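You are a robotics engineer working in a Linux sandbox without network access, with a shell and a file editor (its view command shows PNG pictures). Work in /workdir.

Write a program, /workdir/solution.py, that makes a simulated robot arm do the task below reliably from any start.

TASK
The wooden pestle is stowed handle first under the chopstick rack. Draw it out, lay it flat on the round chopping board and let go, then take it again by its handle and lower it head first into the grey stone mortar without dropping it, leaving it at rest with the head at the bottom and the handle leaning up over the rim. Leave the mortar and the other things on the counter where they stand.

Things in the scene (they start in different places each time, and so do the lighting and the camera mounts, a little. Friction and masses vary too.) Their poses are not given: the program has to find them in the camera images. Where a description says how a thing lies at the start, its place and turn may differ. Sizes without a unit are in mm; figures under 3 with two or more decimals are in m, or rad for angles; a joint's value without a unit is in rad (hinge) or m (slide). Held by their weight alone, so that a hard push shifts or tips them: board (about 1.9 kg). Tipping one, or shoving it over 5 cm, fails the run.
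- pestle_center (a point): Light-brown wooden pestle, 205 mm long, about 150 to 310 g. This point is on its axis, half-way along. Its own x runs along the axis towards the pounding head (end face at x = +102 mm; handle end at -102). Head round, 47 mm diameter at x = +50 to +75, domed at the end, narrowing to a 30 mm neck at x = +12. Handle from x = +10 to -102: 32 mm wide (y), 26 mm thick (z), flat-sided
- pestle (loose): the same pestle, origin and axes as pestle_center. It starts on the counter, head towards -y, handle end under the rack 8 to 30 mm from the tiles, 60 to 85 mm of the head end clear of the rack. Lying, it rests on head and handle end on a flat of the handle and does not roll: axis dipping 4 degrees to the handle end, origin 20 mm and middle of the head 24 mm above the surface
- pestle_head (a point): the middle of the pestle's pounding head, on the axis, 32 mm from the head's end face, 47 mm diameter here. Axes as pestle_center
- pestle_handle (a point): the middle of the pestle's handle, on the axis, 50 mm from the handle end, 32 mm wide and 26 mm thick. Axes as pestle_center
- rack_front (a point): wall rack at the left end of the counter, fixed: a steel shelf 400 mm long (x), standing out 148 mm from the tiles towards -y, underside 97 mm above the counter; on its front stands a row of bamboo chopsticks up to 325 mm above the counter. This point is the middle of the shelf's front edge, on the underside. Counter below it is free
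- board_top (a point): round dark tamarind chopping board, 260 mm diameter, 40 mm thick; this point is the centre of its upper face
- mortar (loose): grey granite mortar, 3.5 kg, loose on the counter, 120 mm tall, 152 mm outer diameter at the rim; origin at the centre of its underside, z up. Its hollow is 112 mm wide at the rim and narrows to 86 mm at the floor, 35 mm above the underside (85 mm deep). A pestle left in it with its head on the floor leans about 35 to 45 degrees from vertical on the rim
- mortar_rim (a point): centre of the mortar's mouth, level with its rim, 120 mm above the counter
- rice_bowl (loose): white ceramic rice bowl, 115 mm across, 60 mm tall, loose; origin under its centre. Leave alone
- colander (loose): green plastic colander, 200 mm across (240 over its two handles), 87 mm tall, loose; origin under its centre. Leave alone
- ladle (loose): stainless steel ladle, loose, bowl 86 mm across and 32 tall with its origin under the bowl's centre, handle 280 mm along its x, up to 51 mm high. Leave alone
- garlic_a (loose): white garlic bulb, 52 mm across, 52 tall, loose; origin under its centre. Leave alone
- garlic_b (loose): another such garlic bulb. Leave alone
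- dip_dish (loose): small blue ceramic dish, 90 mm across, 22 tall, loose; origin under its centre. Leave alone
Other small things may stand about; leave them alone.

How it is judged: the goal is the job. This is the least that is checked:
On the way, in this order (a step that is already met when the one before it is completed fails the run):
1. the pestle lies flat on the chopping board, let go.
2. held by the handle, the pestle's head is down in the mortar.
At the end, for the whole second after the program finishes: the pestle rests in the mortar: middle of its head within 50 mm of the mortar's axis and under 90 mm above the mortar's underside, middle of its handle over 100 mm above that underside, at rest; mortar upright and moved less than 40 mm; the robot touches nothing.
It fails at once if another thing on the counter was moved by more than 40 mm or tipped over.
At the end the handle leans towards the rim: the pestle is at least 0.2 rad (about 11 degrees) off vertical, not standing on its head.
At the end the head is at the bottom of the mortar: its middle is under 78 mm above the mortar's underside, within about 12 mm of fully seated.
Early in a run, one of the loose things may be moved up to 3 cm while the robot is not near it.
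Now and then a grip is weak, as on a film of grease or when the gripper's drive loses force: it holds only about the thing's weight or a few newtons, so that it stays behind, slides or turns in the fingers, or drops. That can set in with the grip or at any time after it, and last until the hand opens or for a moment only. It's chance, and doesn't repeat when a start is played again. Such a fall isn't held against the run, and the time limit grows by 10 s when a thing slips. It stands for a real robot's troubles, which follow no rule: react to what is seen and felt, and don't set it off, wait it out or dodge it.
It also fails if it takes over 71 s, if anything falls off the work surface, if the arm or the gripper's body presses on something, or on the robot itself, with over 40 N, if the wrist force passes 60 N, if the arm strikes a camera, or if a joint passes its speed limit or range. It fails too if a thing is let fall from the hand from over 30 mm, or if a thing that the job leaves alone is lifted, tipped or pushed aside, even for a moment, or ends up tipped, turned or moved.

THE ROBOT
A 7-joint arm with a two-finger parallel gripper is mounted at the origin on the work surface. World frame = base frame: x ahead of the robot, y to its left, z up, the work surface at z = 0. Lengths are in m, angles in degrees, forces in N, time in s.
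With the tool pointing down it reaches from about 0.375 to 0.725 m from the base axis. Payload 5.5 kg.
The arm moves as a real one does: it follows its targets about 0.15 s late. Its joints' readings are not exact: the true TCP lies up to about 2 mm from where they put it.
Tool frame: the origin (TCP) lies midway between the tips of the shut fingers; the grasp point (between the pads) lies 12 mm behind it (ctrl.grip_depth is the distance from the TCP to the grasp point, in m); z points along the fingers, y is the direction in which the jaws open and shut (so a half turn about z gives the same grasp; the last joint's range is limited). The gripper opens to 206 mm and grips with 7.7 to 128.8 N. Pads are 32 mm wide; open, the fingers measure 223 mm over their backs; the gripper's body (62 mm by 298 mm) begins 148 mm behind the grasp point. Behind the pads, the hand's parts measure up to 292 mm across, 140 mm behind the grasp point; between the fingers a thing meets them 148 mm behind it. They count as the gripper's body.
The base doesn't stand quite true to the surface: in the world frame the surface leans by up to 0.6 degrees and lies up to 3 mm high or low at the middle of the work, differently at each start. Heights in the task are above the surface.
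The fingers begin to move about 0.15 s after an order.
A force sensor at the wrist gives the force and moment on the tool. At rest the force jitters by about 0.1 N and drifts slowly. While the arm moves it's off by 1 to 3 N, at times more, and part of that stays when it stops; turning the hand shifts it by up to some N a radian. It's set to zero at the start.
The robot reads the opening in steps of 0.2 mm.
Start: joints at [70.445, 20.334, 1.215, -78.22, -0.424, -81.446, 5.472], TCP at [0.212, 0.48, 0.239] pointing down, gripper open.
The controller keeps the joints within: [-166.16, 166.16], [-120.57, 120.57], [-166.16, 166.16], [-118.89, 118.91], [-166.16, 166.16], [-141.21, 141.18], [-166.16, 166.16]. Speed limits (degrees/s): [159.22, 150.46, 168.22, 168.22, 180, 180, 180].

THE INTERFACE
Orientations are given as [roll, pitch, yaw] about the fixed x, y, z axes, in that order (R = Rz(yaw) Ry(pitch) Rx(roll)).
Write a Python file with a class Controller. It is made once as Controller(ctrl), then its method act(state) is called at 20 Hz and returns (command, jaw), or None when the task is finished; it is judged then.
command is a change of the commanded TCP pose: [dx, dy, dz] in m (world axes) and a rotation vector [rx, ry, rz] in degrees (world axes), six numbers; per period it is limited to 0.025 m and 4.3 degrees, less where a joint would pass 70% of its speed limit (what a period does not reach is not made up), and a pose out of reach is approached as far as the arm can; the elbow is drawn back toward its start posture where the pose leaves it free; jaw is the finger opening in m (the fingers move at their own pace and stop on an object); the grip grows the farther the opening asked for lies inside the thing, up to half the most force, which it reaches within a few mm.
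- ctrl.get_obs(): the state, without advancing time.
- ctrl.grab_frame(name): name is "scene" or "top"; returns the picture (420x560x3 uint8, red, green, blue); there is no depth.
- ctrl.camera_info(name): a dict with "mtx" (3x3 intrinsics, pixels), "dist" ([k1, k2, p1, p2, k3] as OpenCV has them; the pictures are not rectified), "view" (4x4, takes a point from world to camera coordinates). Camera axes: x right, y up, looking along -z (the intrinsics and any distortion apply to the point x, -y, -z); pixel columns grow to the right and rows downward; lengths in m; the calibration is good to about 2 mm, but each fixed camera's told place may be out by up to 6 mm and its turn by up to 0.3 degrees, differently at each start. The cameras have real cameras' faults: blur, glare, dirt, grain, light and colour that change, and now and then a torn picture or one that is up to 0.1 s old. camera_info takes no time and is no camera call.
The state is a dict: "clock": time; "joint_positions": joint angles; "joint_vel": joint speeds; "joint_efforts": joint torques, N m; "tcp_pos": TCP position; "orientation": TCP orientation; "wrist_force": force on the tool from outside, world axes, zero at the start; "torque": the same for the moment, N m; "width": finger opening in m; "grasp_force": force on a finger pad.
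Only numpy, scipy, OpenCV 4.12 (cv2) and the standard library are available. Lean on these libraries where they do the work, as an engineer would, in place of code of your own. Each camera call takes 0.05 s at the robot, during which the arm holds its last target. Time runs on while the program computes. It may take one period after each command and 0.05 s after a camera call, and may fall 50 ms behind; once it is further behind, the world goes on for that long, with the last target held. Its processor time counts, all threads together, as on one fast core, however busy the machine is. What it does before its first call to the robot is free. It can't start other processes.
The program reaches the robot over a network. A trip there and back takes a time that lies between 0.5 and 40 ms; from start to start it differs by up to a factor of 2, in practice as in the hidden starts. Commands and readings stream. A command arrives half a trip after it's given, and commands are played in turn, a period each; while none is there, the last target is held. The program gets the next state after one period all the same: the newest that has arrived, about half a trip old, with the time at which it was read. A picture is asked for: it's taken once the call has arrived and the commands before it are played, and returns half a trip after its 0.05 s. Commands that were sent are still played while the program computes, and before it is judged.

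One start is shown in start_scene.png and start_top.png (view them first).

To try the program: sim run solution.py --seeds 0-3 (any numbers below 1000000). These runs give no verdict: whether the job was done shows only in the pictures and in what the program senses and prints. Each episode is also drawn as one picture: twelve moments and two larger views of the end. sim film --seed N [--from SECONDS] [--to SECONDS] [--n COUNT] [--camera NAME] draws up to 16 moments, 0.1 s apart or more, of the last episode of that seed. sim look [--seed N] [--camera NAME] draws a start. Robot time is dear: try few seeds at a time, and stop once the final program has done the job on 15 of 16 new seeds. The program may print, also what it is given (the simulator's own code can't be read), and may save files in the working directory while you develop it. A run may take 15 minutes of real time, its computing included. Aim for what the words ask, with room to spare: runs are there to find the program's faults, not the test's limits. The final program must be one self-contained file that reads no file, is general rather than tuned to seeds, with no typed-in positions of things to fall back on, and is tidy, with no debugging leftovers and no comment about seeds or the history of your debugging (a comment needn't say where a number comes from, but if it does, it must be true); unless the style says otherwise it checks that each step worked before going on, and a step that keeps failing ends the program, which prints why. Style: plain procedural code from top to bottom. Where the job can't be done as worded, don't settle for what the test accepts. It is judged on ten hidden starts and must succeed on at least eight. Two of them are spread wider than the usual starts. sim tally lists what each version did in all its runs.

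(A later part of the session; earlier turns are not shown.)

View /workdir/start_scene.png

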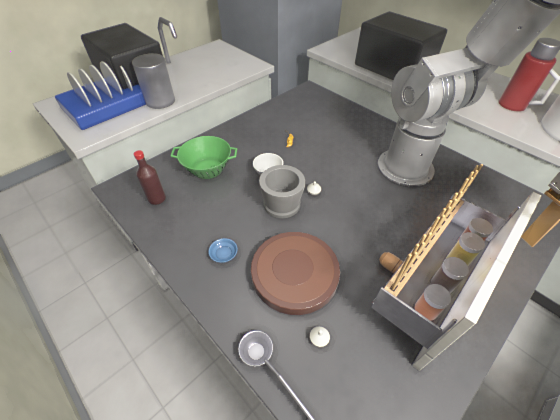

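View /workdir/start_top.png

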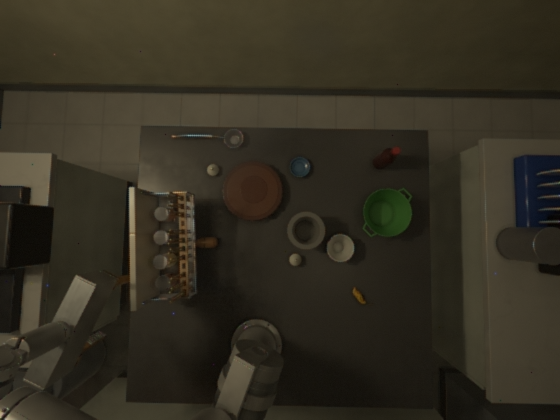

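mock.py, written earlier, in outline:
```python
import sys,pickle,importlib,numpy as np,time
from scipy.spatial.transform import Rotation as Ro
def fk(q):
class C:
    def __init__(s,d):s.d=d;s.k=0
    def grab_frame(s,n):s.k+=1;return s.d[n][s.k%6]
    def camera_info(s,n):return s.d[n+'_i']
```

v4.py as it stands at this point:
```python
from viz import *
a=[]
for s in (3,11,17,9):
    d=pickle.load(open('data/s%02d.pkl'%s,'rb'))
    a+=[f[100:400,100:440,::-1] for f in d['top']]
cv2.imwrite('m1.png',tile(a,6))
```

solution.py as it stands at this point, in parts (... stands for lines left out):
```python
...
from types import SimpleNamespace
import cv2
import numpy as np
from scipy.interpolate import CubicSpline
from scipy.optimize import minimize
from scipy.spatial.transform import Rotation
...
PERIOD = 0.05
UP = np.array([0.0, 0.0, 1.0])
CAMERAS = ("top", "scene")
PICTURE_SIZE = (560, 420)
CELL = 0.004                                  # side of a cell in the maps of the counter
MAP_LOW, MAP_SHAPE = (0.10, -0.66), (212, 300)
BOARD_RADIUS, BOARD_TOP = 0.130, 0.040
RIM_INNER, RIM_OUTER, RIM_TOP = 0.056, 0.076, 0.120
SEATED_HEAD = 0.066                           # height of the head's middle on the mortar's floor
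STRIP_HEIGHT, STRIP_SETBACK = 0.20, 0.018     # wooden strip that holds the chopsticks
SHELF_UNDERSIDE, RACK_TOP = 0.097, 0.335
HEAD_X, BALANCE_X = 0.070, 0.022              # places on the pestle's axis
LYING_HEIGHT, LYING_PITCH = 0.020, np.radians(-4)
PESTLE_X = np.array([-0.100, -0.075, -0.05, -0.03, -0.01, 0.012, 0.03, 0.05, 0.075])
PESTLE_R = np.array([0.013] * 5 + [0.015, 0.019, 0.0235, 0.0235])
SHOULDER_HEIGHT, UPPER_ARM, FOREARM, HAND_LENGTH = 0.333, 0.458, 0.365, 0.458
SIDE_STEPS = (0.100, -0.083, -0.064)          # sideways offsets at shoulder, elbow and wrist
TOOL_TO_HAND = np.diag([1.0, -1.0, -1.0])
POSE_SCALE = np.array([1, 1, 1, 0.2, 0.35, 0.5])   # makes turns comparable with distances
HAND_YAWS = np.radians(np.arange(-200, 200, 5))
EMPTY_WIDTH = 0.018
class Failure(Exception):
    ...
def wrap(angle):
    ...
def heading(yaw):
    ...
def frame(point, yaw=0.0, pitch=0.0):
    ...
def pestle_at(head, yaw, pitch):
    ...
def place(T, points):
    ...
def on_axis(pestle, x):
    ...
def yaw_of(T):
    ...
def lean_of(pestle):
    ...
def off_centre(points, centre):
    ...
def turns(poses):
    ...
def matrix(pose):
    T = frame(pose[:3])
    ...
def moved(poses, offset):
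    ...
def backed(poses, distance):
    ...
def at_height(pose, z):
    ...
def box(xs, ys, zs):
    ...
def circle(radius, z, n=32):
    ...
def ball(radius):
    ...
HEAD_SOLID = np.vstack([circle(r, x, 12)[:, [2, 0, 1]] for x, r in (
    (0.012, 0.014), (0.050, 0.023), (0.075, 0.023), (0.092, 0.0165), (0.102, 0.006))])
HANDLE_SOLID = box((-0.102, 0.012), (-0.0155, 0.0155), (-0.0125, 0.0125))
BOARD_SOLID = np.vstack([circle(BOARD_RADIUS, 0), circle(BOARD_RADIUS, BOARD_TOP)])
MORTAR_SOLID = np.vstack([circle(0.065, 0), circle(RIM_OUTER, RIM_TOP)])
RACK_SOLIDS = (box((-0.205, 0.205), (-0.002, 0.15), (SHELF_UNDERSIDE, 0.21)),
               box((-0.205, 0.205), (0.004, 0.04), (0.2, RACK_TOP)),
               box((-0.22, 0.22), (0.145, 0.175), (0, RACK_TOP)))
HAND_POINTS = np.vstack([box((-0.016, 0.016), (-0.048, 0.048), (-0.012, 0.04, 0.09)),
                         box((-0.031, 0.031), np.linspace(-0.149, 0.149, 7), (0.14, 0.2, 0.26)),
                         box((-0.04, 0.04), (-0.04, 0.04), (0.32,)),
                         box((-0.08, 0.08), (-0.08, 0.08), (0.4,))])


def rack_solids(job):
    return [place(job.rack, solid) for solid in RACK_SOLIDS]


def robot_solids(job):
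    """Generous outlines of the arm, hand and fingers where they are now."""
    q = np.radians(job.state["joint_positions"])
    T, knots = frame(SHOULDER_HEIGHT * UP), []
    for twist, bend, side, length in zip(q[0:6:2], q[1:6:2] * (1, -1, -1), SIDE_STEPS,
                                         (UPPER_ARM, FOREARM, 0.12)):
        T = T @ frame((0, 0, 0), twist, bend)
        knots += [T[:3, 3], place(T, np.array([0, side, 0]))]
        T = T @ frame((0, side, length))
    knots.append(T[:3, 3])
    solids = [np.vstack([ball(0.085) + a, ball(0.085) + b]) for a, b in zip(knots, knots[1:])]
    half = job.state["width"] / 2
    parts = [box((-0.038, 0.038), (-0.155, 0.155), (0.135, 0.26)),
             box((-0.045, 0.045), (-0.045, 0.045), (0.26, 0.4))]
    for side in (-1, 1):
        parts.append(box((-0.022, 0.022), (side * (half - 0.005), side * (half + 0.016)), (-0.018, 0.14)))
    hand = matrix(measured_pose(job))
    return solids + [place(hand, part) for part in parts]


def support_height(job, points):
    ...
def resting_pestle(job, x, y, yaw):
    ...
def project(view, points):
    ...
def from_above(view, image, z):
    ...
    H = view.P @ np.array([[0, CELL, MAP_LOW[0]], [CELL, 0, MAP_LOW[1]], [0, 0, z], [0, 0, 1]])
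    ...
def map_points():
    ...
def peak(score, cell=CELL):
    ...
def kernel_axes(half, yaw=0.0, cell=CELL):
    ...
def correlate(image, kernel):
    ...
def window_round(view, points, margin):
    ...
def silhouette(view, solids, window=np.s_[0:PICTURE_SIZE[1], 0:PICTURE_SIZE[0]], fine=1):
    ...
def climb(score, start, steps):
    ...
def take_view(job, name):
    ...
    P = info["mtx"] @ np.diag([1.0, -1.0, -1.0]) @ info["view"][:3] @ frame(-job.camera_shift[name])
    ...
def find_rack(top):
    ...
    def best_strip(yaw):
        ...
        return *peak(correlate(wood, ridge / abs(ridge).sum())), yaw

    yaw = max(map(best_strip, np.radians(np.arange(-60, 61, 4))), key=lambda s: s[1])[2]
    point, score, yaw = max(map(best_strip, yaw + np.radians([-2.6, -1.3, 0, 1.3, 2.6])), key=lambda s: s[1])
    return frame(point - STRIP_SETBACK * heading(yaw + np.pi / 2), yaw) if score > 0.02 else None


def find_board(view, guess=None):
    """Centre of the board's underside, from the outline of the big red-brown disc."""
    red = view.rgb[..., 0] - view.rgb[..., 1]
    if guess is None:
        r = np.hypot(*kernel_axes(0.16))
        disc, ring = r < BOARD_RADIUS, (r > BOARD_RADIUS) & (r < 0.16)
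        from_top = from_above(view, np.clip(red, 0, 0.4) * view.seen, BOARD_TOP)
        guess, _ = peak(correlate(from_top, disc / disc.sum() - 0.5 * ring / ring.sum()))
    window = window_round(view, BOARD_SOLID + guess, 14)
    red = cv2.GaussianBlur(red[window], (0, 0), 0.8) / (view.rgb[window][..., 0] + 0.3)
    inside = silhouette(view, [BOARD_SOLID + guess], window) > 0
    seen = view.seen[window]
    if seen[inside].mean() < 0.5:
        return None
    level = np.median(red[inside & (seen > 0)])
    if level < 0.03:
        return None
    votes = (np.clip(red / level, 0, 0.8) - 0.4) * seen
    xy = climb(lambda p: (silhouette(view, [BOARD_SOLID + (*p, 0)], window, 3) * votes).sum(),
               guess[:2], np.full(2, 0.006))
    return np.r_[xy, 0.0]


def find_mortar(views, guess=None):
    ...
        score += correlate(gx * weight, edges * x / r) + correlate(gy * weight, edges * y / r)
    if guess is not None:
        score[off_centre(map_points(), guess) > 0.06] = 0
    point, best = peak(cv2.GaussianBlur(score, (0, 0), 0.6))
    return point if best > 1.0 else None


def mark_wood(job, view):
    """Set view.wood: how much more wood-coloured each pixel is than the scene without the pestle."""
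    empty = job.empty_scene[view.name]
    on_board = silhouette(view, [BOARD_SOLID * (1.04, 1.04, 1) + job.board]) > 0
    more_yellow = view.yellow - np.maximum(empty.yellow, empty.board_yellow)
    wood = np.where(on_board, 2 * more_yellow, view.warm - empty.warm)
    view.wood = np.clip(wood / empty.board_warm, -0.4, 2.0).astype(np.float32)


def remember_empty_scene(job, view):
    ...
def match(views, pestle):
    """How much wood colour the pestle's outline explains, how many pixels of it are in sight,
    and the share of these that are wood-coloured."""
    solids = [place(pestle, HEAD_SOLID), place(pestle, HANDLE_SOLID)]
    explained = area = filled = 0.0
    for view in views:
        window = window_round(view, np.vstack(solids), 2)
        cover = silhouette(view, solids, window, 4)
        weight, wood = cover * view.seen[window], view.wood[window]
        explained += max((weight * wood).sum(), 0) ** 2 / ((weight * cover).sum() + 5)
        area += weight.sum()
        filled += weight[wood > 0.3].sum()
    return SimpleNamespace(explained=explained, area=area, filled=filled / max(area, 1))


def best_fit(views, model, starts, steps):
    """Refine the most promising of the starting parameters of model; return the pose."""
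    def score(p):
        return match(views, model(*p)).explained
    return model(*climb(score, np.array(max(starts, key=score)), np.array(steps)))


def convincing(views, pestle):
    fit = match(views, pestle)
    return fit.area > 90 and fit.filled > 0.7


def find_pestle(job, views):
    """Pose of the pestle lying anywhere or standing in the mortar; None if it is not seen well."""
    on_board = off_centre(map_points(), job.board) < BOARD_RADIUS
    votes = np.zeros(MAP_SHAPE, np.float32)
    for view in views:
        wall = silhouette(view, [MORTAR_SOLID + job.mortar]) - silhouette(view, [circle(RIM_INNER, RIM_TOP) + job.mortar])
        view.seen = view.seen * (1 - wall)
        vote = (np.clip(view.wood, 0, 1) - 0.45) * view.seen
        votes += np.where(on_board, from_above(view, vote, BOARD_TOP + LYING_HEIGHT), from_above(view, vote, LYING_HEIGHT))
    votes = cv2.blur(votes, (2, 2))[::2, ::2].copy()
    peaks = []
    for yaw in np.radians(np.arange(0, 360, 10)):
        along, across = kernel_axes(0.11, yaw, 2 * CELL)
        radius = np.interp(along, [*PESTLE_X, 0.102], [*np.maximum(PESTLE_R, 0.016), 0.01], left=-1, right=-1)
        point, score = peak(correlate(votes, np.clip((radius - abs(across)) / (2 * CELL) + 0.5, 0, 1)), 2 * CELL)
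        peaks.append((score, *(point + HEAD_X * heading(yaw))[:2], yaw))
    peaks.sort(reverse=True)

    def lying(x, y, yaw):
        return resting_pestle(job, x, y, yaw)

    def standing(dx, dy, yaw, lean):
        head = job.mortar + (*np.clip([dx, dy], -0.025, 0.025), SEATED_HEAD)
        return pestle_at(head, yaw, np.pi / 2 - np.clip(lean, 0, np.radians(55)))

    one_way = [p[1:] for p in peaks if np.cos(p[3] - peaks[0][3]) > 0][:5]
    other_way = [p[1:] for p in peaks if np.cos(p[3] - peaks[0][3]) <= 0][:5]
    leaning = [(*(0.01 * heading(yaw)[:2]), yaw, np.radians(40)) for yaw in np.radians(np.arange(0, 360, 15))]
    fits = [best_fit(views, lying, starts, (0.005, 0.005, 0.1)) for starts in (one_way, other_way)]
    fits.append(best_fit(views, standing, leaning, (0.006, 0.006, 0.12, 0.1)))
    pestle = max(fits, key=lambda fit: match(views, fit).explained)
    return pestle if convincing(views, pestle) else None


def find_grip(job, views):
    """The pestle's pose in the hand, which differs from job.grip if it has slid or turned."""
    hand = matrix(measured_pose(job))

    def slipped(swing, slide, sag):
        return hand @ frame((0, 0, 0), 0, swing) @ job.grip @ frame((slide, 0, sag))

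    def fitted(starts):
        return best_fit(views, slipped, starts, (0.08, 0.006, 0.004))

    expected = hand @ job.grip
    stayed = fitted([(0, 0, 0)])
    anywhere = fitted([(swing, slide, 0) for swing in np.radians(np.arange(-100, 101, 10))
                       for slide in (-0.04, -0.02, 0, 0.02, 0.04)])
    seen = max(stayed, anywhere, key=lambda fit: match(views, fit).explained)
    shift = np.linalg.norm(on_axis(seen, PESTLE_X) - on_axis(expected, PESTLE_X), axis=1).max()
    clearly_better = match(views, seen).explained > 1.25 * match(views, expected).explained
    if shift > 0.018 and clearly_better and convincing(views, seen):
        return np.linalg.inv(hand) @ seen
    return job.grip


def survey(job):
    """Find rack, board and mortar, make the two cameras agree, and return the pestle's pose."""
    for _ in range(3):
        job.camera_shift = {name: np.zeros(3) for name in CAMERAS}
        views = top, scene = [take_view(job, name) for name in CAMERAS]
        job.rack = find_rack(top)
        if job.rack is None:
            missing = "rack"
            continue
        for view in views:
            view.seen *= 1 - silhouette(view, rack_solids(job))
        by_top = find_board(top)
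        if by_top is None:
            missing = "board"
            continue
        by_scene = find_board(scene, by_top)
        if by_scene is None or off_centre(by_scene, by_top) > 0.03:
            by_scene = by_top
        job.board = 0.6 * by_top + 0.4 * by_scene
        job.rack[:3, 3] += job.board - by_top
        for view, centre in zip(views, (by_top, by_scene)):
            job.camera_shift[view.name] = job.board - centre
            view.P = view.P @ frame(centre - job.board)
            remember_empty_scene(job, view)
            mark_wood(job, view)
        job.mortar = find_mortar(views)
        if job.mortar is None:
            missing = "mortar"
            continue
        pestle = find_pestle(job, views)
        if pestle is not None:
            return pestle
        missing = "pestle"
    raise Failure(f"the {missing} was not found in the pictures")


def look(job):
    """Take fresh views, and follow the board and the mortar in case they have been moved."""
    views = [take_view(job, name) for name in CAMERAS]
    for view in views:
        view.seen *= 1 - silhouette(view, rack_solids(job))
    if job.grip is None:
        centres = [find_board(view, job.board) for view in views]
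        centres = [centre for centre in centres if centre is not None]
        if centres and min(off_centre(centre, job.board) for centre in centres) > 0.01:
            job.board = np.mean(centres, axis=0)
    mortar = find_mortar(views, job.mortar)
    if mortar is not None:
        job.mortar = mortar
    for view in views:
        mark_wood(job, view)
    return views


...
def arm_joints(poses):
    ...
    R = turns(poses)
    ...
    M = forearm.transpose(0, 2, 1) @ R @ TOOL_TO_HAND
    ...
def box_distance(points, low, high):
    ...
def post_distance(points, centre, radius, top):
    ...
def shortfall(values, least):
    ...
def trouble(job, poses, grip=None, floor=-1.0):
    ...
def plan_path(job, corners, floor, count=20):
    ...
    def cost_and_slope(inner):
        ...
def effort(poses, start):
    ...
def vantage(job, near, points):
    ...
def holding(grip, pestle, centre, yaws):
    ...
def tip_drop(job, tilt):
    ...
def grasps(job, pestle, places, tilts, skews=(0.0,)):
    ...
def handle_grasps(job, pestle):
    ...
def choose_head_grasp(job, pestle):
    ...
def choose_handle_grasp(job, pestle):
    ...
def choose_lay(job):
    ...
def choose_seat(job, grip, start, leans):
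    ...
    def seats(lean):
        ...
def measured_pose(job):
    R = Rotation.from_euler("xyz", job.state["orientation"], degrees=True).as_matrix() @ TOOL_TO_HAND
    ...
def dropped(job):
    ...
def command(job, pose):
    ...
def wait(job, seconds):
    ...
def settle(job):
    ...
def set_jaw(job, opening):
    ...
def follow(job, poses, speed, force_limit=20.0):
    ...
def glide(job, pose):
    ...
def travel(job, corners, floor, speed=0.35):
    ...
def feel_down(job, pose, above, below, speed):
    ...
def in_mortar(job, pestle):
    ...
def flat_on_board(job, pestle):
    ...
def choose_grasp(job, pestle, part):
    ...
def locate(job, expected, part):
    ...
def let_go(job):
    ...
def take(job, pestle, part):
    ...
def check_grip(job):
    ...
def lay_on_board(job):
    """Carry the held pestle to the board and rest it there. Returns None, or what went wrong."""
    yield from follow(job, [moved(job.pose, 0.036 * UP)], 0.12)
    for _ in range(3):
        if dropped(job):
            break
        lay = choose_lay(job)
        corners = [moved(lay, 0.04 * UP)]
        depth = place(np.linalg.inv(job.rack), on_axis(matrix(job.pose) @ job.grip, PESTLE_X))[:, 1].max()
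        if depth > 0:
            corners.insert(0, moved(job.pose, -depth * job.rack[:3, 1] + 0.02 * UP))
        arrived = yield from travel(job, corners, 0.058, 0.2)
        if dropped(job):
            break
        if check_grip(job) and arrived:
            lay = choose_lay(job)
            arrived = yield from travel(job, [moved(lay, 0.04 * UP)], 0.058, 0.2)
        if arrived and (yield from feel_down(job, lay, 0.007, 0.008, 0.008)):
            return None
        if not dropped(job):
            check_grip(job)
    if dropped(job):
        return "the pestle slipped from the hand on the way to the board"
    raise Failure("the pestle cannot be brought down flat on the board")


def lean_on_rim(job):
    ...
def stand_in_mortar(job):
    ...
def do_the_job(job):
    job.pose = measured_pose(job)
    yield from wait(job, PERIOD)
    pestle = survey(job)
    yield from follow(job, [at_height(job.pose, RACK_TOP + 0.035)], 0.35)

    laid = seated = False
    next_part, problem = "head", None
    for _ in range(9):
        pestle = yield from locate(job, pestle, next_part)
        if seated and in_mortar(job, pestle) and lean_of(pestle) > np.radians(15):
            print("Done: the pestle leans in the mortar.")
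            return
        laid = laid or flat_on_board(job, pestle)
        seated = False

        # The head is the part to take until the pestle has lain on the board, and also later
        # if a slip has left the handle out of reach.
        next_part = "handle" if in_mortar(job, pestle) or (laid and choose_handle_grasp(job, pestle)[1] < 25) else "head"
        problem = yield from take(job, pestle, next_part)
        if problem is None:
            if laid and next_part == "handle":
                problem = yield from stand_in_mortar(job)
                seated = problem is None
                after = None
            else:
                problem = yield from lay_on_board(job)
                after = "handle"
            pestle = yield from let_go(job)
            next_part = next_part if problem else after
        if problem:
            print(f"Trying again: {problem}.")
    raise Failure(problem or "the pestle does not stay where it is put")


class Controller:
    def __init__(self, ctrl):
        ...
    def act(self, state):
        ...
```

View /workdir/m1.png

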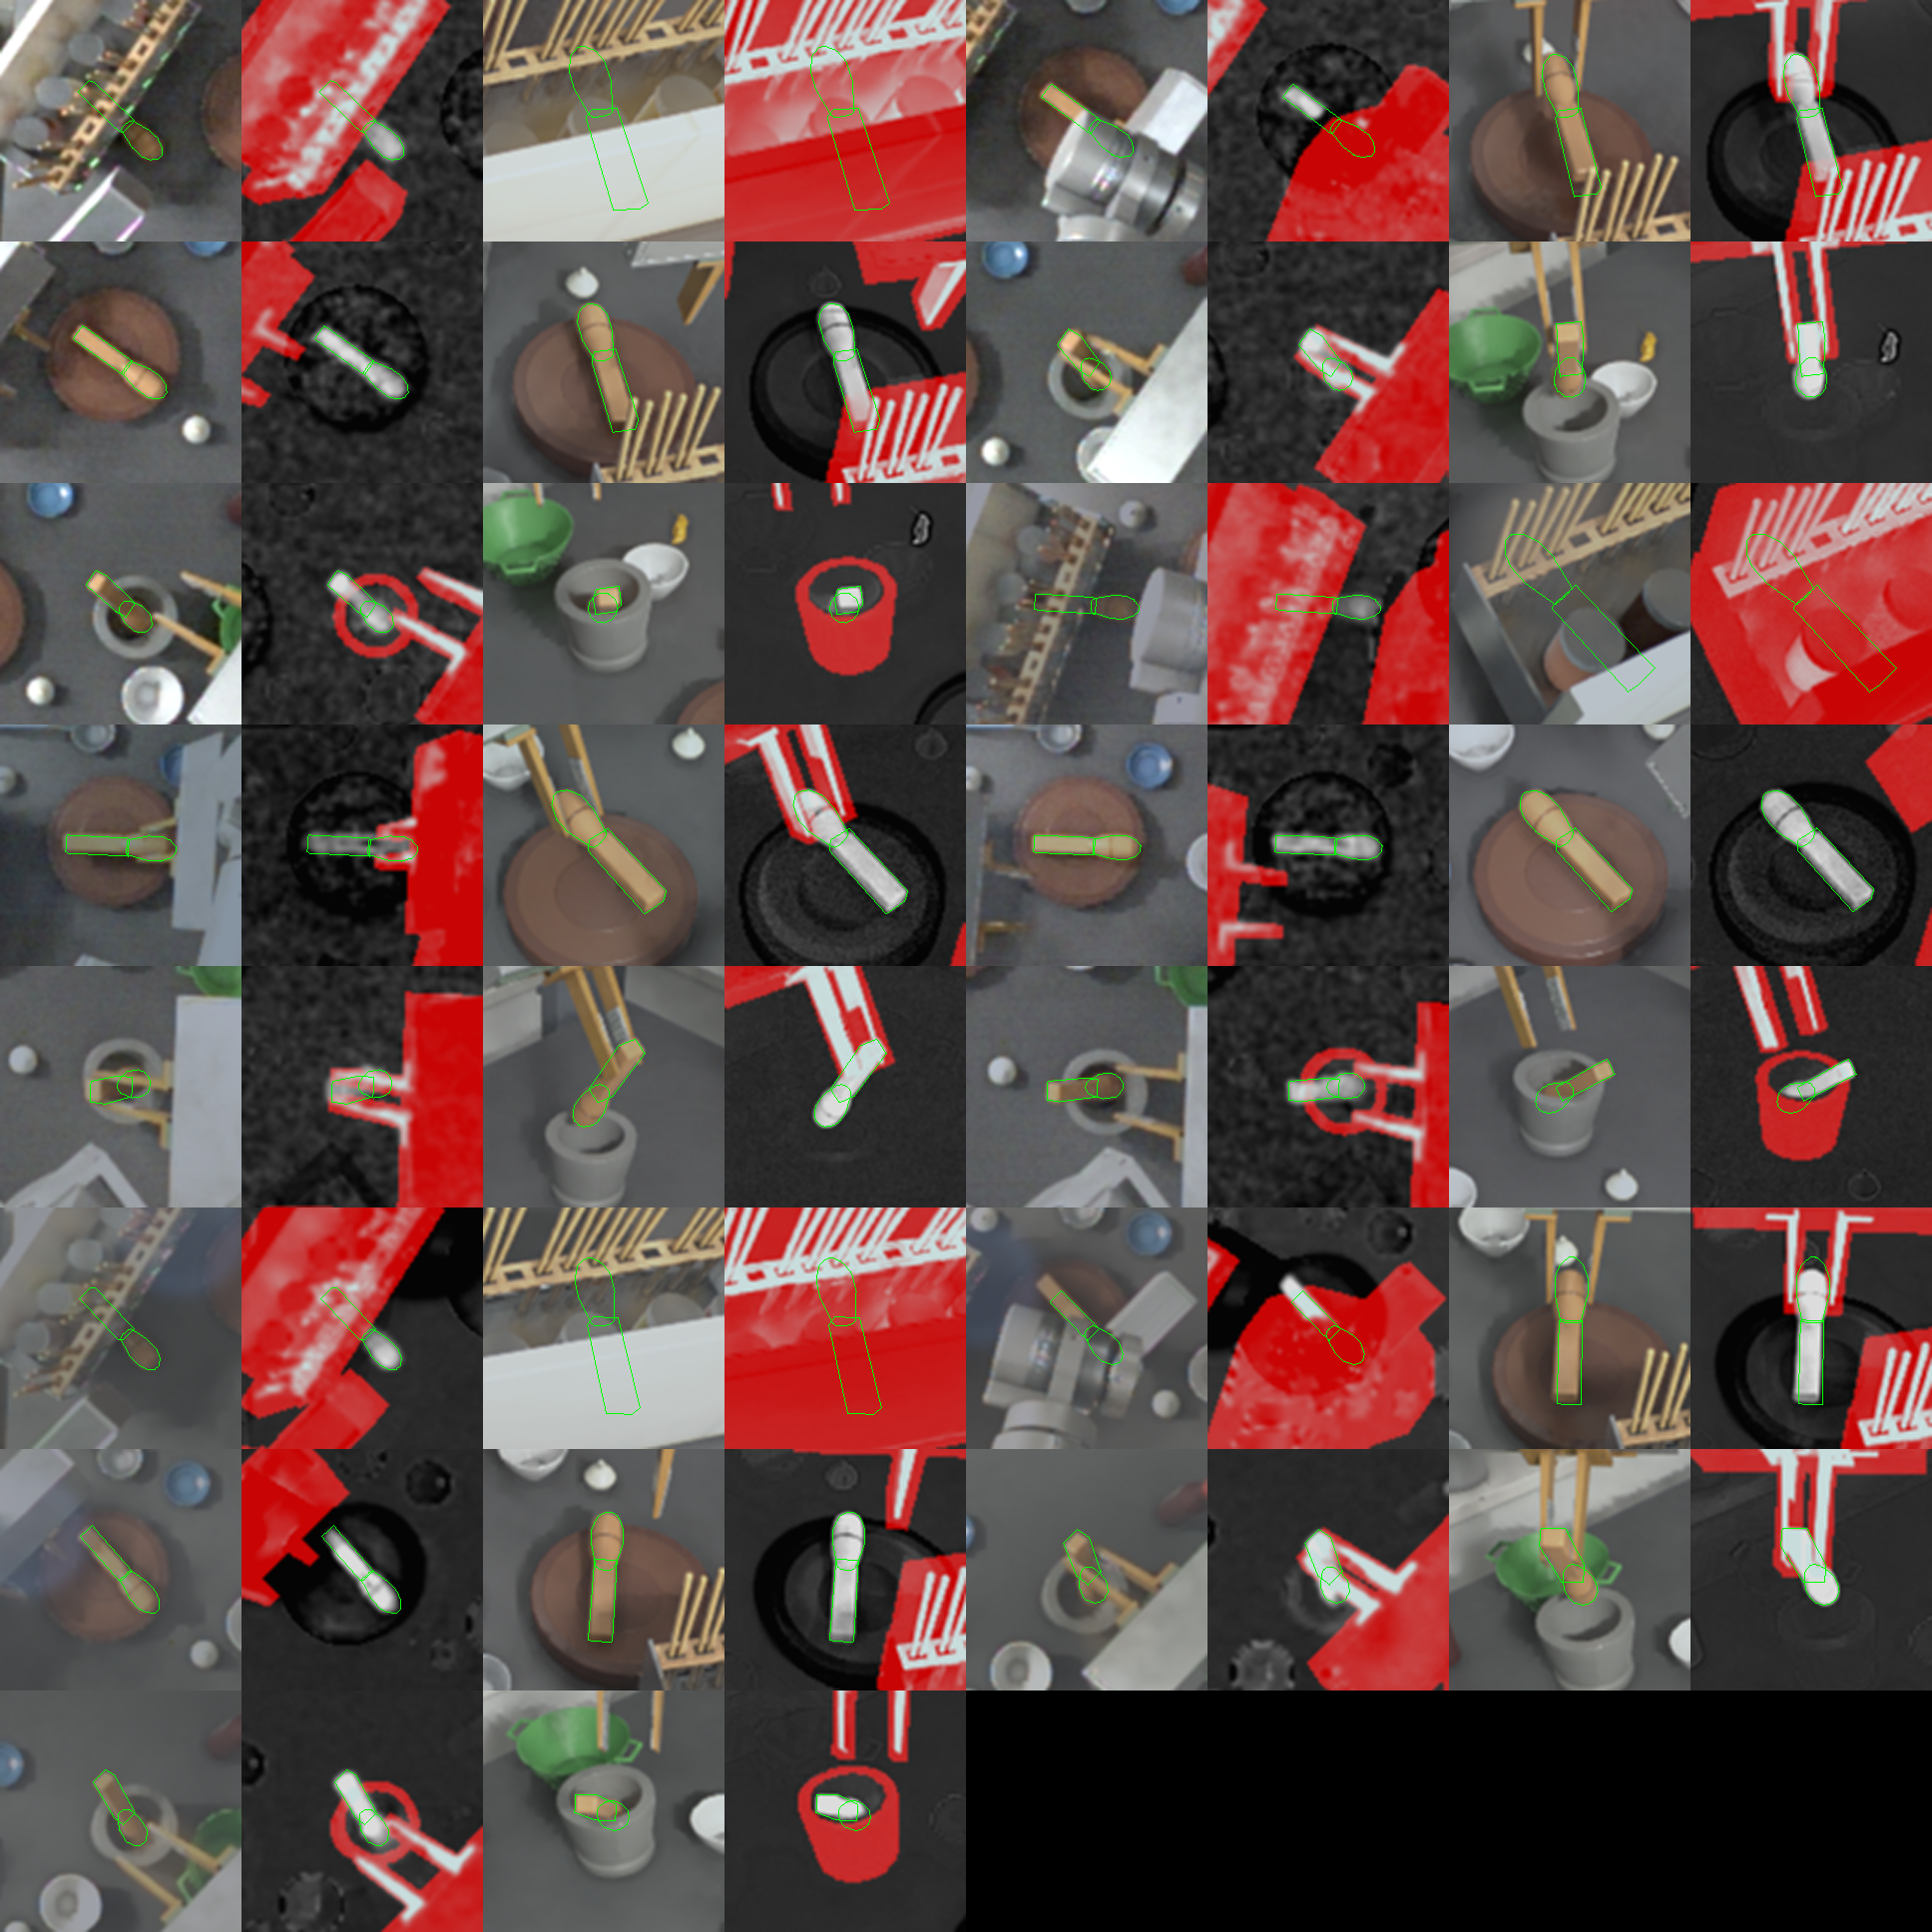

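```bash
cd /workdir; python3 - <<'E'
s=open('solution.py').read()
def sub(a,b,new):
    global s
    i=s.index(a);j=s.index(b,i);s=s[:i]+new+s[j:]
sub("def mark_wood","def match",'''def board_pixels(job, view, growth):
    return silhouette(view, [BOARD_SOLID * (growth, growth, 1) + job.board]) > 0


def remember_empty_scene(job, view):
    """Keep the first view's colours, with the board and the pestle painted over by the local tint."""
    board, round_board = board_pixels(job, view, 0.92), board_pixels(job, view, 1.08)
    by_rack = silhouette(view, [place(job.rack, box((-0.25, 0.25), (-0.14, 0.1), (0, 0.05)))]) > 0
    hidden = view.seen == 0

    def board_level_and_tint(colour):
        level = np.median(colour[board & ~hidden])
        rest = (cv2.GaussianBlur(colour, (0, 0), 1.0) - level * board) * ~(hidden | (round_board & ~board))
        return level, (cv2.medianBlur(np.clip(rest * 200 + 128.5, 0, 255).astype(np.uint8), 41) - 128.0) / 200

    board_warm, warm_tint = board_level_and_tint(view.warm)
    board_yellow, yellow_tint = board_level_and_tint(view.yellow)
    job.empty_scene[view.name] = SimpleNamespace(
        warm=np.where(by_rack | round_board | hidden, warm_tint, cv2.GaussianBlur(view.warm, (0, 0), 1.0)),
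        board_yellow=board_yellow + yellow_tint, unit=max(board_warm, 0.15))


def mark_wood(job, view):
    """Set view.wood: how much more wood-coloured each pixel is than the scene without the pestle.
    The board is as warm in colour as the pestle in shadow, but much less yellow."""
    empty = job.empty_scene[view.name]
    wood = np.where(board_pixels(job, view, 1.04), 2 * (view.yellow - empty.board_yellow), view.warm - empty.warm)
    view.wood = np.clip(wood / empty.unit, -0.4, 2.0).astype(np.float32)


''')
sub("def best_fit","def convincing",'''def best_fit(views, model, starts, steps, tries=1):
    """Refine the most promising starting parameters of model; return the best pose."""
    def score(p):
        return match(views, model(*p)).explained

    promising = sorted(starts, key=score)[-tries:]
    return model(*max((climb(score, np.array(start), np.array(steps)) for start in promising), key=score))


''')
sub("    def slipped(swing","def survey",'''    expected = hand @ job.grip

    def miscalibrated(*error):
        return frame(np.clip(error, -0.01, 0.01)) @ expected

    def slipped(swing, slide, aside, sag):
        offset = (slide, *np.clip([aside, sag], -0.012, 0.012))
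        return hand @ frame((0, 0, 0), 0, swing) @ job.grip @ frame(offset)

    stayed = best_fit(views, miscalibrated, [(0, 0, 0)], (0.004, 0.004, 0.004))
    starts = [(swing, slide, 0, 0) for swing in np.radians(np.arange(-96, 97, 8))
              for slide in np.linspace(-0.045, 0.045, 7)]
    seen = best_fit(views, slipped, starts, (0.1, 0.008, 0.003, 0.004), tries=3)
    shift = np.linalg.norm(on_axis(seen, PESTLE_X) - on_axis(expected, PESTLE_X), axis=1).max()
    clearly_better = match(views, seen).explained > 1.06 * match(views, stayed).explained
    if shift > 0.015 and clearly_better and convincing(views, seen):
        return np.linalg.inv(hand) @ seen
    return job.grip


''')
sub("    if job.grip is None:\n        centres","    mortar = find_mortar(views, job.mortar)",'''    held = [] if job.grip is None else pestle_solids(matrix(measured_pose(job)) @ job.grip)
    centres = [find_board(view, job.board, held) for view in views]
    centres = [centre for centre in centres if centre is not None]
    if centres and min(off_centre(centre, job.board) for centre in centres) > 0.008:
        job.board = np.mean(centres, axis=0)
''')
s=s.replace("def find_board(view, guess=None):","def find_board(view, guess=None, in_front=()):").replace("    seen = view.seen[window]\n    if seen[inside]","    seen = view.seen[window] * (1 - silhouette(view, in_front, window))\n    if seen[inside]")
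s=s.replace("    solids = [place(pestle, HEAD_SOLID), place(pestle, HANDLE_SOLID)]\n","    solids = pestle_solids(pestle)\n")
s=s.replace("def rack_solids(job):","def pestle_solids(pestle):\n    return [place(pestle, HEAD_SOLID), place(pestle, HANDLE_SOLID)]\n\n\ndef rack_solids(job):")
s=s.replace("hand = matrix(measured_pose(job))\n\n    expected","hand = matrix(measured_pose(job))\n    expected")
s=s.replace("""        if check_grip(job) and arrived:
            lay = choose_lay(job)
            arrived =""","""        board = job.board
        if (check_grip(job) or job.board is not board) and arrived:
            lay = choose_lay(job)
            arrived =""")
open('solution.py','w').write(s)
E
python3 t3.py
cat > mock2.py <<'E'
import sys,pickle,numpy as np,time
import solution as S
from mock import fk,LIM,VL,C,Ro
def run(seed):
    d=pickle.load(open('data/s%02d.pkl'%seed,'rb'));q=np.radians(d['st']['joint_positions']);q0=q.copy();c=S.Controller(C(d));job=c.job;t=0;worst=0;vmax=0;Q=[];W={}
    sv,lg,tk,tr=S.survey,S.let_go,S.take,S.travel
    def survey(j):W['T']=sv(j);return W['T']
    def let_go(j):W['T']=yield from lg(j);return W['T']
    def take(j,p,part):
        W['w']=.046 if part=='head' else .032;g,cost=S.choose_grasp(j,p,part);W.setdefault('log',[]).append((part,round(t,1),np.degrees(g[3:5]).round().tolist(),round(float(cost),1)));return (yield from tk(j,p,part))
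    old=dict(vars(S))
    def fp(j,v):return W['T'] if 'T' in W else old['find_pestle'](j,v)
    S.survey,S.let_go,S.take,S.find_pestle,S.look,S.find_grip=survey,let_go,take,fp,lambda j:0,lambda j,v:j.grip
    t0=time.process_time()
    while 1:
        p,R,J=fk(q)
        st=dict(clock=t,joint_positions=np.degrees(q),joint_vel=np.zeros(7),tcp_pos=p,orientation=Ro.from_matrix(R).as_euler('xyz',degrees=True),wrist_force=np.zeros(3),torque=np.zeros(3),width=max(job.jaw,W.get('w',0)),grasp_force=60)
        r=c.act(st)
        if r is None:break
        pt=p+r[0][:3];Rt=Ro.from_rotvec(r[0][3:],degrees=True).as_matrix()@R;qs=q.copy()
        for i in range(4):
            p,R,J=fk(q);e=np.r_[pt-p,Ro.from_matrix(Rt@R.T).as_rotvec()];Ji=J.T@np.linalg.inv(J@J.T+1e-5*np.eye(6))
            q=np.clip(q+Ji@e+(i==0)*.01*(np.eye(7)-Ji@J)@(q0-q),-LIM,LIM)
        vmax=max(vmax,(abs(q-qs)/VL).max(),np.linalg.norm(r[0][:3])/.025,np.linalg.norm(r[0][3:])/4.3);worst=max(worst,np.linalg.norm(fk(q)[0]-pt));t+=.05;Q.append(q)
        if t>100:break
    vars(S).update(old)
    print('SEED',seed,'t',round(t,1),'vmax',round(vmax,2),'err',round(worst,4),np.degrees(np.abs(Q).max(0)).round(),np.degrees(np.abs(Q).min(0)).round()[[3,5]],W['log'][:2])
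for s in sys.argv[1:]:run(int(s))
E
sed -i 's/^        if seated and in_mortar/        if seated and in_mortar/' solution.py; python3 mock2.py $(seq 0 19) | cut -c1-220
```

```text
data/s00.pkl 9 (array([0.445, 0.312, 0.025]), -106, 94, 672, 601, np.float32(0.99)) [ 0.58  -0.228  0.   ] 1.03
data/s01.pkl 6 (array([0.491, 0.235, 0.025]), -106, 94, 286, 185, np.float32(1.0)) [ 0.48 -0.46  0.  ] 0.8
data/s02.pkl 7 (array([0.449, 0.272, 0.025]), -131, 94, 267, 191, np.float32(1.0)) [ 0.524 -0.296  0.   ] 0.79
data/s03.pkl 6 (array([0.473, 0.208, 0.025]), -88, 94, 626, 406, np.float32(0.99)) [ 0.372 -0.232  0.   ] 0.84
data/s04.pkl 6 (array([0.566, 0.199, 0.025]), -69, 94, 512, 334, np.float32(0.98)) [ 0.596 -0.276  0.   ] 0.8
data/s05.pkl 10 (array([0.611, 0.22 , 0.025]), -91, 94, 674, 505, np.float32(0.98)) [ 0.604 -0.2    0.   ] 1.02
data/s06.pkl 8 (array([0.574, 0.236, 0.025]), -111, 94, 438, 192, np.float32(1.0)) [ 0.62  -0.348  0.   ] 0.93
data/s07.pkl 6 (array([0.537, 0.3  , 0.025]), -106, 94, 722, 599, np.float32(0.99)) [ 0.512 -0.316  0.   ] 0.82
data/s08.pkl 6 (array([0.513, 0.281, 0.025]), -97, 94, 426, 332, np.float32(0.99)) [ 0.56  -0.284  0.   ] 0.79
data/s09.pkl 7 (array([0.598, 0.236, 0.025]), -99, 94, 197, 196, np.float32(0.98)) [ 0.324 -0.3    0.   ] 0.8
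data/s10.pkl 6 (array([0.518, 0.236, 0.025]), -72, 94, 796, 554, np.float32(0.99)) [ 0.388 -0.228  0.   ] 0.78
data/s11.pkl 6 (array([0.378, 0.267, 0.025]), -135, 94, 300, 199, np.float32(0.99)) [ 0.584 -0.388  0.   ] 0.77
data/s12.pkl 6 (array([0.553, 0.231, 0.025]), -81, 94, 1117, 496, np.float32(0.99)) [ 0.596 -0.236  0.   ] 0.76
data/s13.pkl 6 (array([0.549, 0.249, 0.025]), -79, 94, 833, 612, np.float32(0.99)) [ 0.508 -0.332  0.   ] 0.77
data/s14.pkl 10 (array([0.555, 0.221, 0.025]), -74, 94, 626, 542, np.float32(0.99)) [ 0.58  -0.316  0.   ] 0.78
data/s15.pkl 6 (array([0.491, 0.242, 0.025]), -92, 94, 292, 190, np.float32(1.0)) [ 0.616 -0.356  0.   ] 0.76
data/s16.pkl 6 (array([0.503, 0.209, 0.025]), -59, 94, 1339, 553, np.float32(0.98)) [ 0.6   -0.248  0.   ] 0.78
data/s17.pkl 6 (array([0.437, 0.272, 0.025]), -77, 94, 970, 509, np.float32(0.99)) [ 0.64  -0.256  0.   ] 0.79
data/s18.pkl 6 (array([0.457, 0.288, 0.025]), -101, 94, 190, 181, np.float32(0.99)) [ 0.496 -0.396  0.   ] 0.76
data/s19.pkl 6 (array([0.413, 0.291, 0.025]), -93, 94, 199, 205, np.float32(1.0)) [ 0.66 -0.22  0.  ] 0.76
data/a002.pkl start (array([0.45 , 0.271, 0.025]), -132, 94, 274, 194, np.float32(1.0)) [0.505 0.026 0.   ] [ 0.524 -0.296  0.   ] 0.8
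data/a002.pkl second (array([0.45 , 0.272, 0.025]), -131, 94, 315, 191, np.float32(1.0)) [0.52  0.035 0.   ] [ 0.524 -0.296  0.   ] 0.36
  unchanged True (array([ 0.465, -0.032,  0.105]), -125, 94, 1240, 707, np.float32(0.89))
data/a002.pkl held_head (array([ 0.464, -0.03 ,  0.109]), -125, 105, 1308, 684, np.float32(0.92)) [0.52  0.035 0.   ] [ 0.524 -0.296  0.   ] 0.78
data/a002.pkl board (array([ 0.463, -0.04 ,  0.065]), -125, 94, 1920, 942, np.float32(0.96)) [0.52  0.035 0.   ] [ 0.524 -0.296  0.   ] 0.41
  unchanged True (array([ 0.522, -0.301,  0.175]), -125, 30, 1067, 398, np.float32(0.95))
data/a002.pkl held_handle (array([ 0.524, -0.303,  0.167]), -125, 30, 1171, 404, np.float32(0.99)) [0.52  0.035 0.   ] [ 0.524 -0.292  0.   ] 0.32
data/a002.pkl end (array([ 0.517, -0.312,  0.066]), -123, 42, 803, 443, np.float32(0.97)) [0.52  0.035 0.   ] [ 0.524 -0.296  0.   ] 0.41
data/a009.pkl start (array([0.598, 0.237, 0.025]), -100, 94, 163, 188, np.float32(0.98)) [ 0.639 -0.015  0.   ] [ 0.324 -0.3    0.   ] 0.8
data/a009.pkl second (array([0.601, 0.237, 0.025]), -95, 94, 90, 188, np.float32(0.97)) [ 0.657 -0.007  0.   ] [ 0.324 -0.3    0.   ] 0.34
  unchanged True (array([ 0.633, -0.084,  0.105]), -95, 94, 1709, 1143, np.float32(0.89))
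data/a009.pkl held_head (array([ 0.634, -0.092,  0.105]), -95, 94, 1829, 1090, np.float32(0.95)) [ 0.657 -0.007  0.   ] [ 0.324 -0.3    0.   ] 0.29
data/a009.pkl board (array([ 0.637, -0.092,  0.065]), -95, 94, 2432, 1324, np.float32(0.95)) [ 0.657 -0.007  0.   ] [ 0.324 -0.3    0.   ] 0.33
  unchanged True (array([ 0.324, -0.305,  0.175]), -95, 30, 755, 336, np.float32(0.92))
data/a009.pkl held_handle (array([ 0.331, -0.305,  0.167]), -95, 30, 919, 381, np.float32(0.98)) [ 0.657 -0.007  0.   ] [ 0.324 -0.3    0.   ] 0.34
data/a009.pkl end (array([ 0.327, -0.318,  0.066]), -94, 43, 898, 508, np.float32(0.96)) [ 0.657 -0.007  0.   ] [ 0.324 -0.296  0.   ] 0.36
data/a011.pkl start (array([0.379, 0.269, 0.025]), -134, 94, 287, 194, np.float32(1.0)) [ 0.542 -0.009  0.   ] [ 0.584 -0.388  0.   ] 1.02
data/a011.pkl second (array([0.377, 0.266, 0.025]), -135, 94, 265, 201, np.float32(0.99)) [0.533 0.017 0.   ] [ 0.584 -0.388  0.   ] 0.34
  unchanged True (array([ 0.492, -0.058,  0.105]), -135, 94, 1638, 729, np.float32(0.85))
data/a011.pkl held_head (array([ 0.495, -0.055,  0.111]), -135, 157, 1988, 613, np.float32(1.0)) [0.533 0.017 0.   ] [ 0.584 -0.388  0.   ] 0.28
data/a011.pkl board (array([ 0.487, -0.062,  0.065]), -138, 94, 2497, 1093, np.float32(0.96)) [0.533 0.017 0.   ] [ 0.584 -0.388  0.   ] 0.34
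  unchanged True (array([ 0.582, -0.392,  0.175]), -135, 30, 977, 305, np.float32(0.99))
data/a011.pkl held_handle (array([ 0.583, -0.388,  0.177]), -135, 30, 1018, 328, np.float32(0.99)) [0.533 0.017 0.   ] [ 0.584 -0.388  0.   ] 0.3
data/a011.pkl end (array([ 0.574, -0.398,  0.066]), -137, 42, 1336, 532, np.float32(0.94)) [0.533 0.017 0.   ] [ 0.588 -0.388  0.   ] 0.35
Done: the pestle leans in the mortar.
SEED 0 t 32.5 vmax 0.69 err 0.0 [ 70.  55.  24. 111.  66. 100. 130.] [40. 32.] [('head', 3.2, [74.0, -22.0], 2.1), ('handle', 16.4, [35.0, 4.0], 3.1)]
Done: the pestle leans in the mortar.
SEED 1 t 33.2 vmax 0.89 err 0.0 [ 76.  60.  28. 109.  48. 107. 124.] [35. 38.] [('head', 3.3, [74.0, -20.0], 0.3), ('handle', 17.0, [65.0, 4.0], 2.8)]
Done: the pestle leans in the mortar.
SEED 2 t 31.7 vmax 0.7 err 0.0 [ 70.  54.  16. 112.  49. 105. 123.] [55. 31.] [('head', 2.6, [49.0, -12.0], 1.6), ('handle', 15.6, [50.0, 4.0], 2.8)]
Done: the pestle leans in the mortar.
SEED 3 t 32.8 vmax 0.76 err 0.0 [ 70.  50.  28. 109.  39. 117. 141.] [60. 46.] [('head', 3.6, [92.0, -20.0], 0.5), ('handle', 17.0, [90.0, 4.0], 2.6)]
Done: the pestle leans in the mortar.
SEED 4 t 32.8 vmax 0.85 err 0.0 [ 70.  59.  26. 117.  45. 108. 143.] [42. 43.] [('head', 3.5, [111.0, -28.0], 0.8), ('handle', 17.0, [125.0, 4.0], 2.4)]
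Done: the pestle leans in the mortar.
SEED 5 t 32.3 vmax 0.84 err 0.0 [ 70.  59.  22. 112.  44. 109. 131.] [42. 46.] [('head', 3.3, [89.0, -20.0], 0.4), ('handle', 16.4, [110.0, 4.0], 2.4)]
Done: the pestle leans in the mortar.
SEED 6 t 32.3 vmax 0.75 err 0.0 [ 70.  61.  21. 105.  42. 102. 108.] [36. 41.] [('head', 3.1, [69.0, -20.0], 0.3), ('handle', 16.0, [55.0, 4.0], 2.9)]
Done: the pestle leans in the mortar.
SEED 7 t 32.9 vmax 0.72 err 0.0 [ 70.  61.  21. 104.  43. 117. 128.] [38. 37.] [('head', 3.3, [74.0, -28.0], 0.6), ('handle', 16.9, [70.0, 4.0], 2.6)]
Done: the pestle leans in the mortar.
SEED 8 t 32.5 vmax 0.7 err 0.0 [ 70.  60.  21. 100.  41. 112. 116.] [39. 43.] [('head', 3.3, [83.0, -20.0], 0.3), ('handle', 16.7, [75.0, 4.0], 2.6)]
Done: the pestle leans in the mortar.
SEED 9 t 32.8 vmax 0.8 err 0.0 [ 74.  48.  19.  99.  43. 112. 142.] [59. 49.] [('head', 3.2, [81.0, -22.0], 0.4), ('handle', 16.3, [70.0, 4.0], 2.8)]
Done: the pestle leans in the mortar.
SEED 10 t 32.6 vmax 0.7 err 0.0 [ 70.  57.  24. 113.  32. 129. 142.] [48. 46.] [('head', 3.6, [108.0, -20.0], 0.5), ('handle', 16.6, [120.0, 4.0], 2.6)]
Done: the pestle leans in the mortar.
SEED 11 t 32.1 vmax 0.69 err 0.0 [ 72.  55.  21. 113.  53. 100. 116.] [50. 37.] [('head', 2.7, [52.0, -5.0], 6.4), ('handle', 15.6, [20.0, 4.0], 3.3)]
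Done: the pestle leans in the mortar.
SEED 12 t 32.2 vmax 0.85 err 0.0 [ 70.  58.  26. 109.  44. 107. 133.] [44. 47.] [('head', 3.4, [99.0, -20.0], 0.3), ('handle', 16.5, [115.0, 4.0], 2.4)]
Done: the pestle leans in the mortar.
SEED 13 t 32.4 vmax 0.82 err 0.0 [ 70.  59.  24. 115.  45. 114. 137.] [42. 45.] [('head', 3.4, [101.0, -20.0], 0.3), ('handle', 16.5, [120.0, 4.0], 2.4)]
Done: the pestle leans in the mortar.
SEED 14 t 32.8 vmax 0.86 err 0.0 [ 70.  58.  22.  90.  41. 103. 123.] [38. 59.] [('head', 3.5, [106.0, -20.0], 0.3), ('handle', 17.0, [100.0, 4.0], 2.6)]
Done: the pestle leans in the mortar.
SEED 15 t 33.0 vmax 0.9 err 0.0 [ 70.  59.  29. 108.  48. 100. 131.] [42. 45.] [('head', 3.3, [88.0, -22.0], 0.4), ('handle', 16.8, [90.0, 4.0], 2.6)]
Done: the pestle leans in the mortar.
SEED 16 t 33.0 vmax 0.86 err 0.0 [ 70.  60.  26. 100.  39. 107. 155.] [33. 57.] [('head', 3.7, [121.0, -28.0], 0.8), ('handle', 17.3, [110.0, 4.0], 2.7)]
Done: the pestle leans in the mortar.
SEED 17 t 32.5 vmax 0.81 err 0.0 [ 70.  61.  23. 112.  45. 105. 135.] [38. 46.] [('head', 3.4, [103.0, -28.0], 0.6), ('handle', 16.5, [110.0, 4.0], 2.4)]
Done: the pestle leans in the mortar.
SEED 18 t 32.9 vmax 0.84 err 0.0 [ 71.  59.  24. 109.  44. 109. 117.] [40. 36.] [('head', 3.2, [79.0, -25.0], 0.6), ('handle', 16.7, [45.0, 4.0], 2.8)]
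Done: the pestle leans in the mortar.
SEED 19 t 32.8 vmax 0.83 err 0.0 [ 70.  59.  26. 111.  45. 100. 119.] [43. 38.] [('head', 3.3, [87.0, -20.0], 0.4), ('handle', 17.0, [70.0, 4.0], 2.6)]
```

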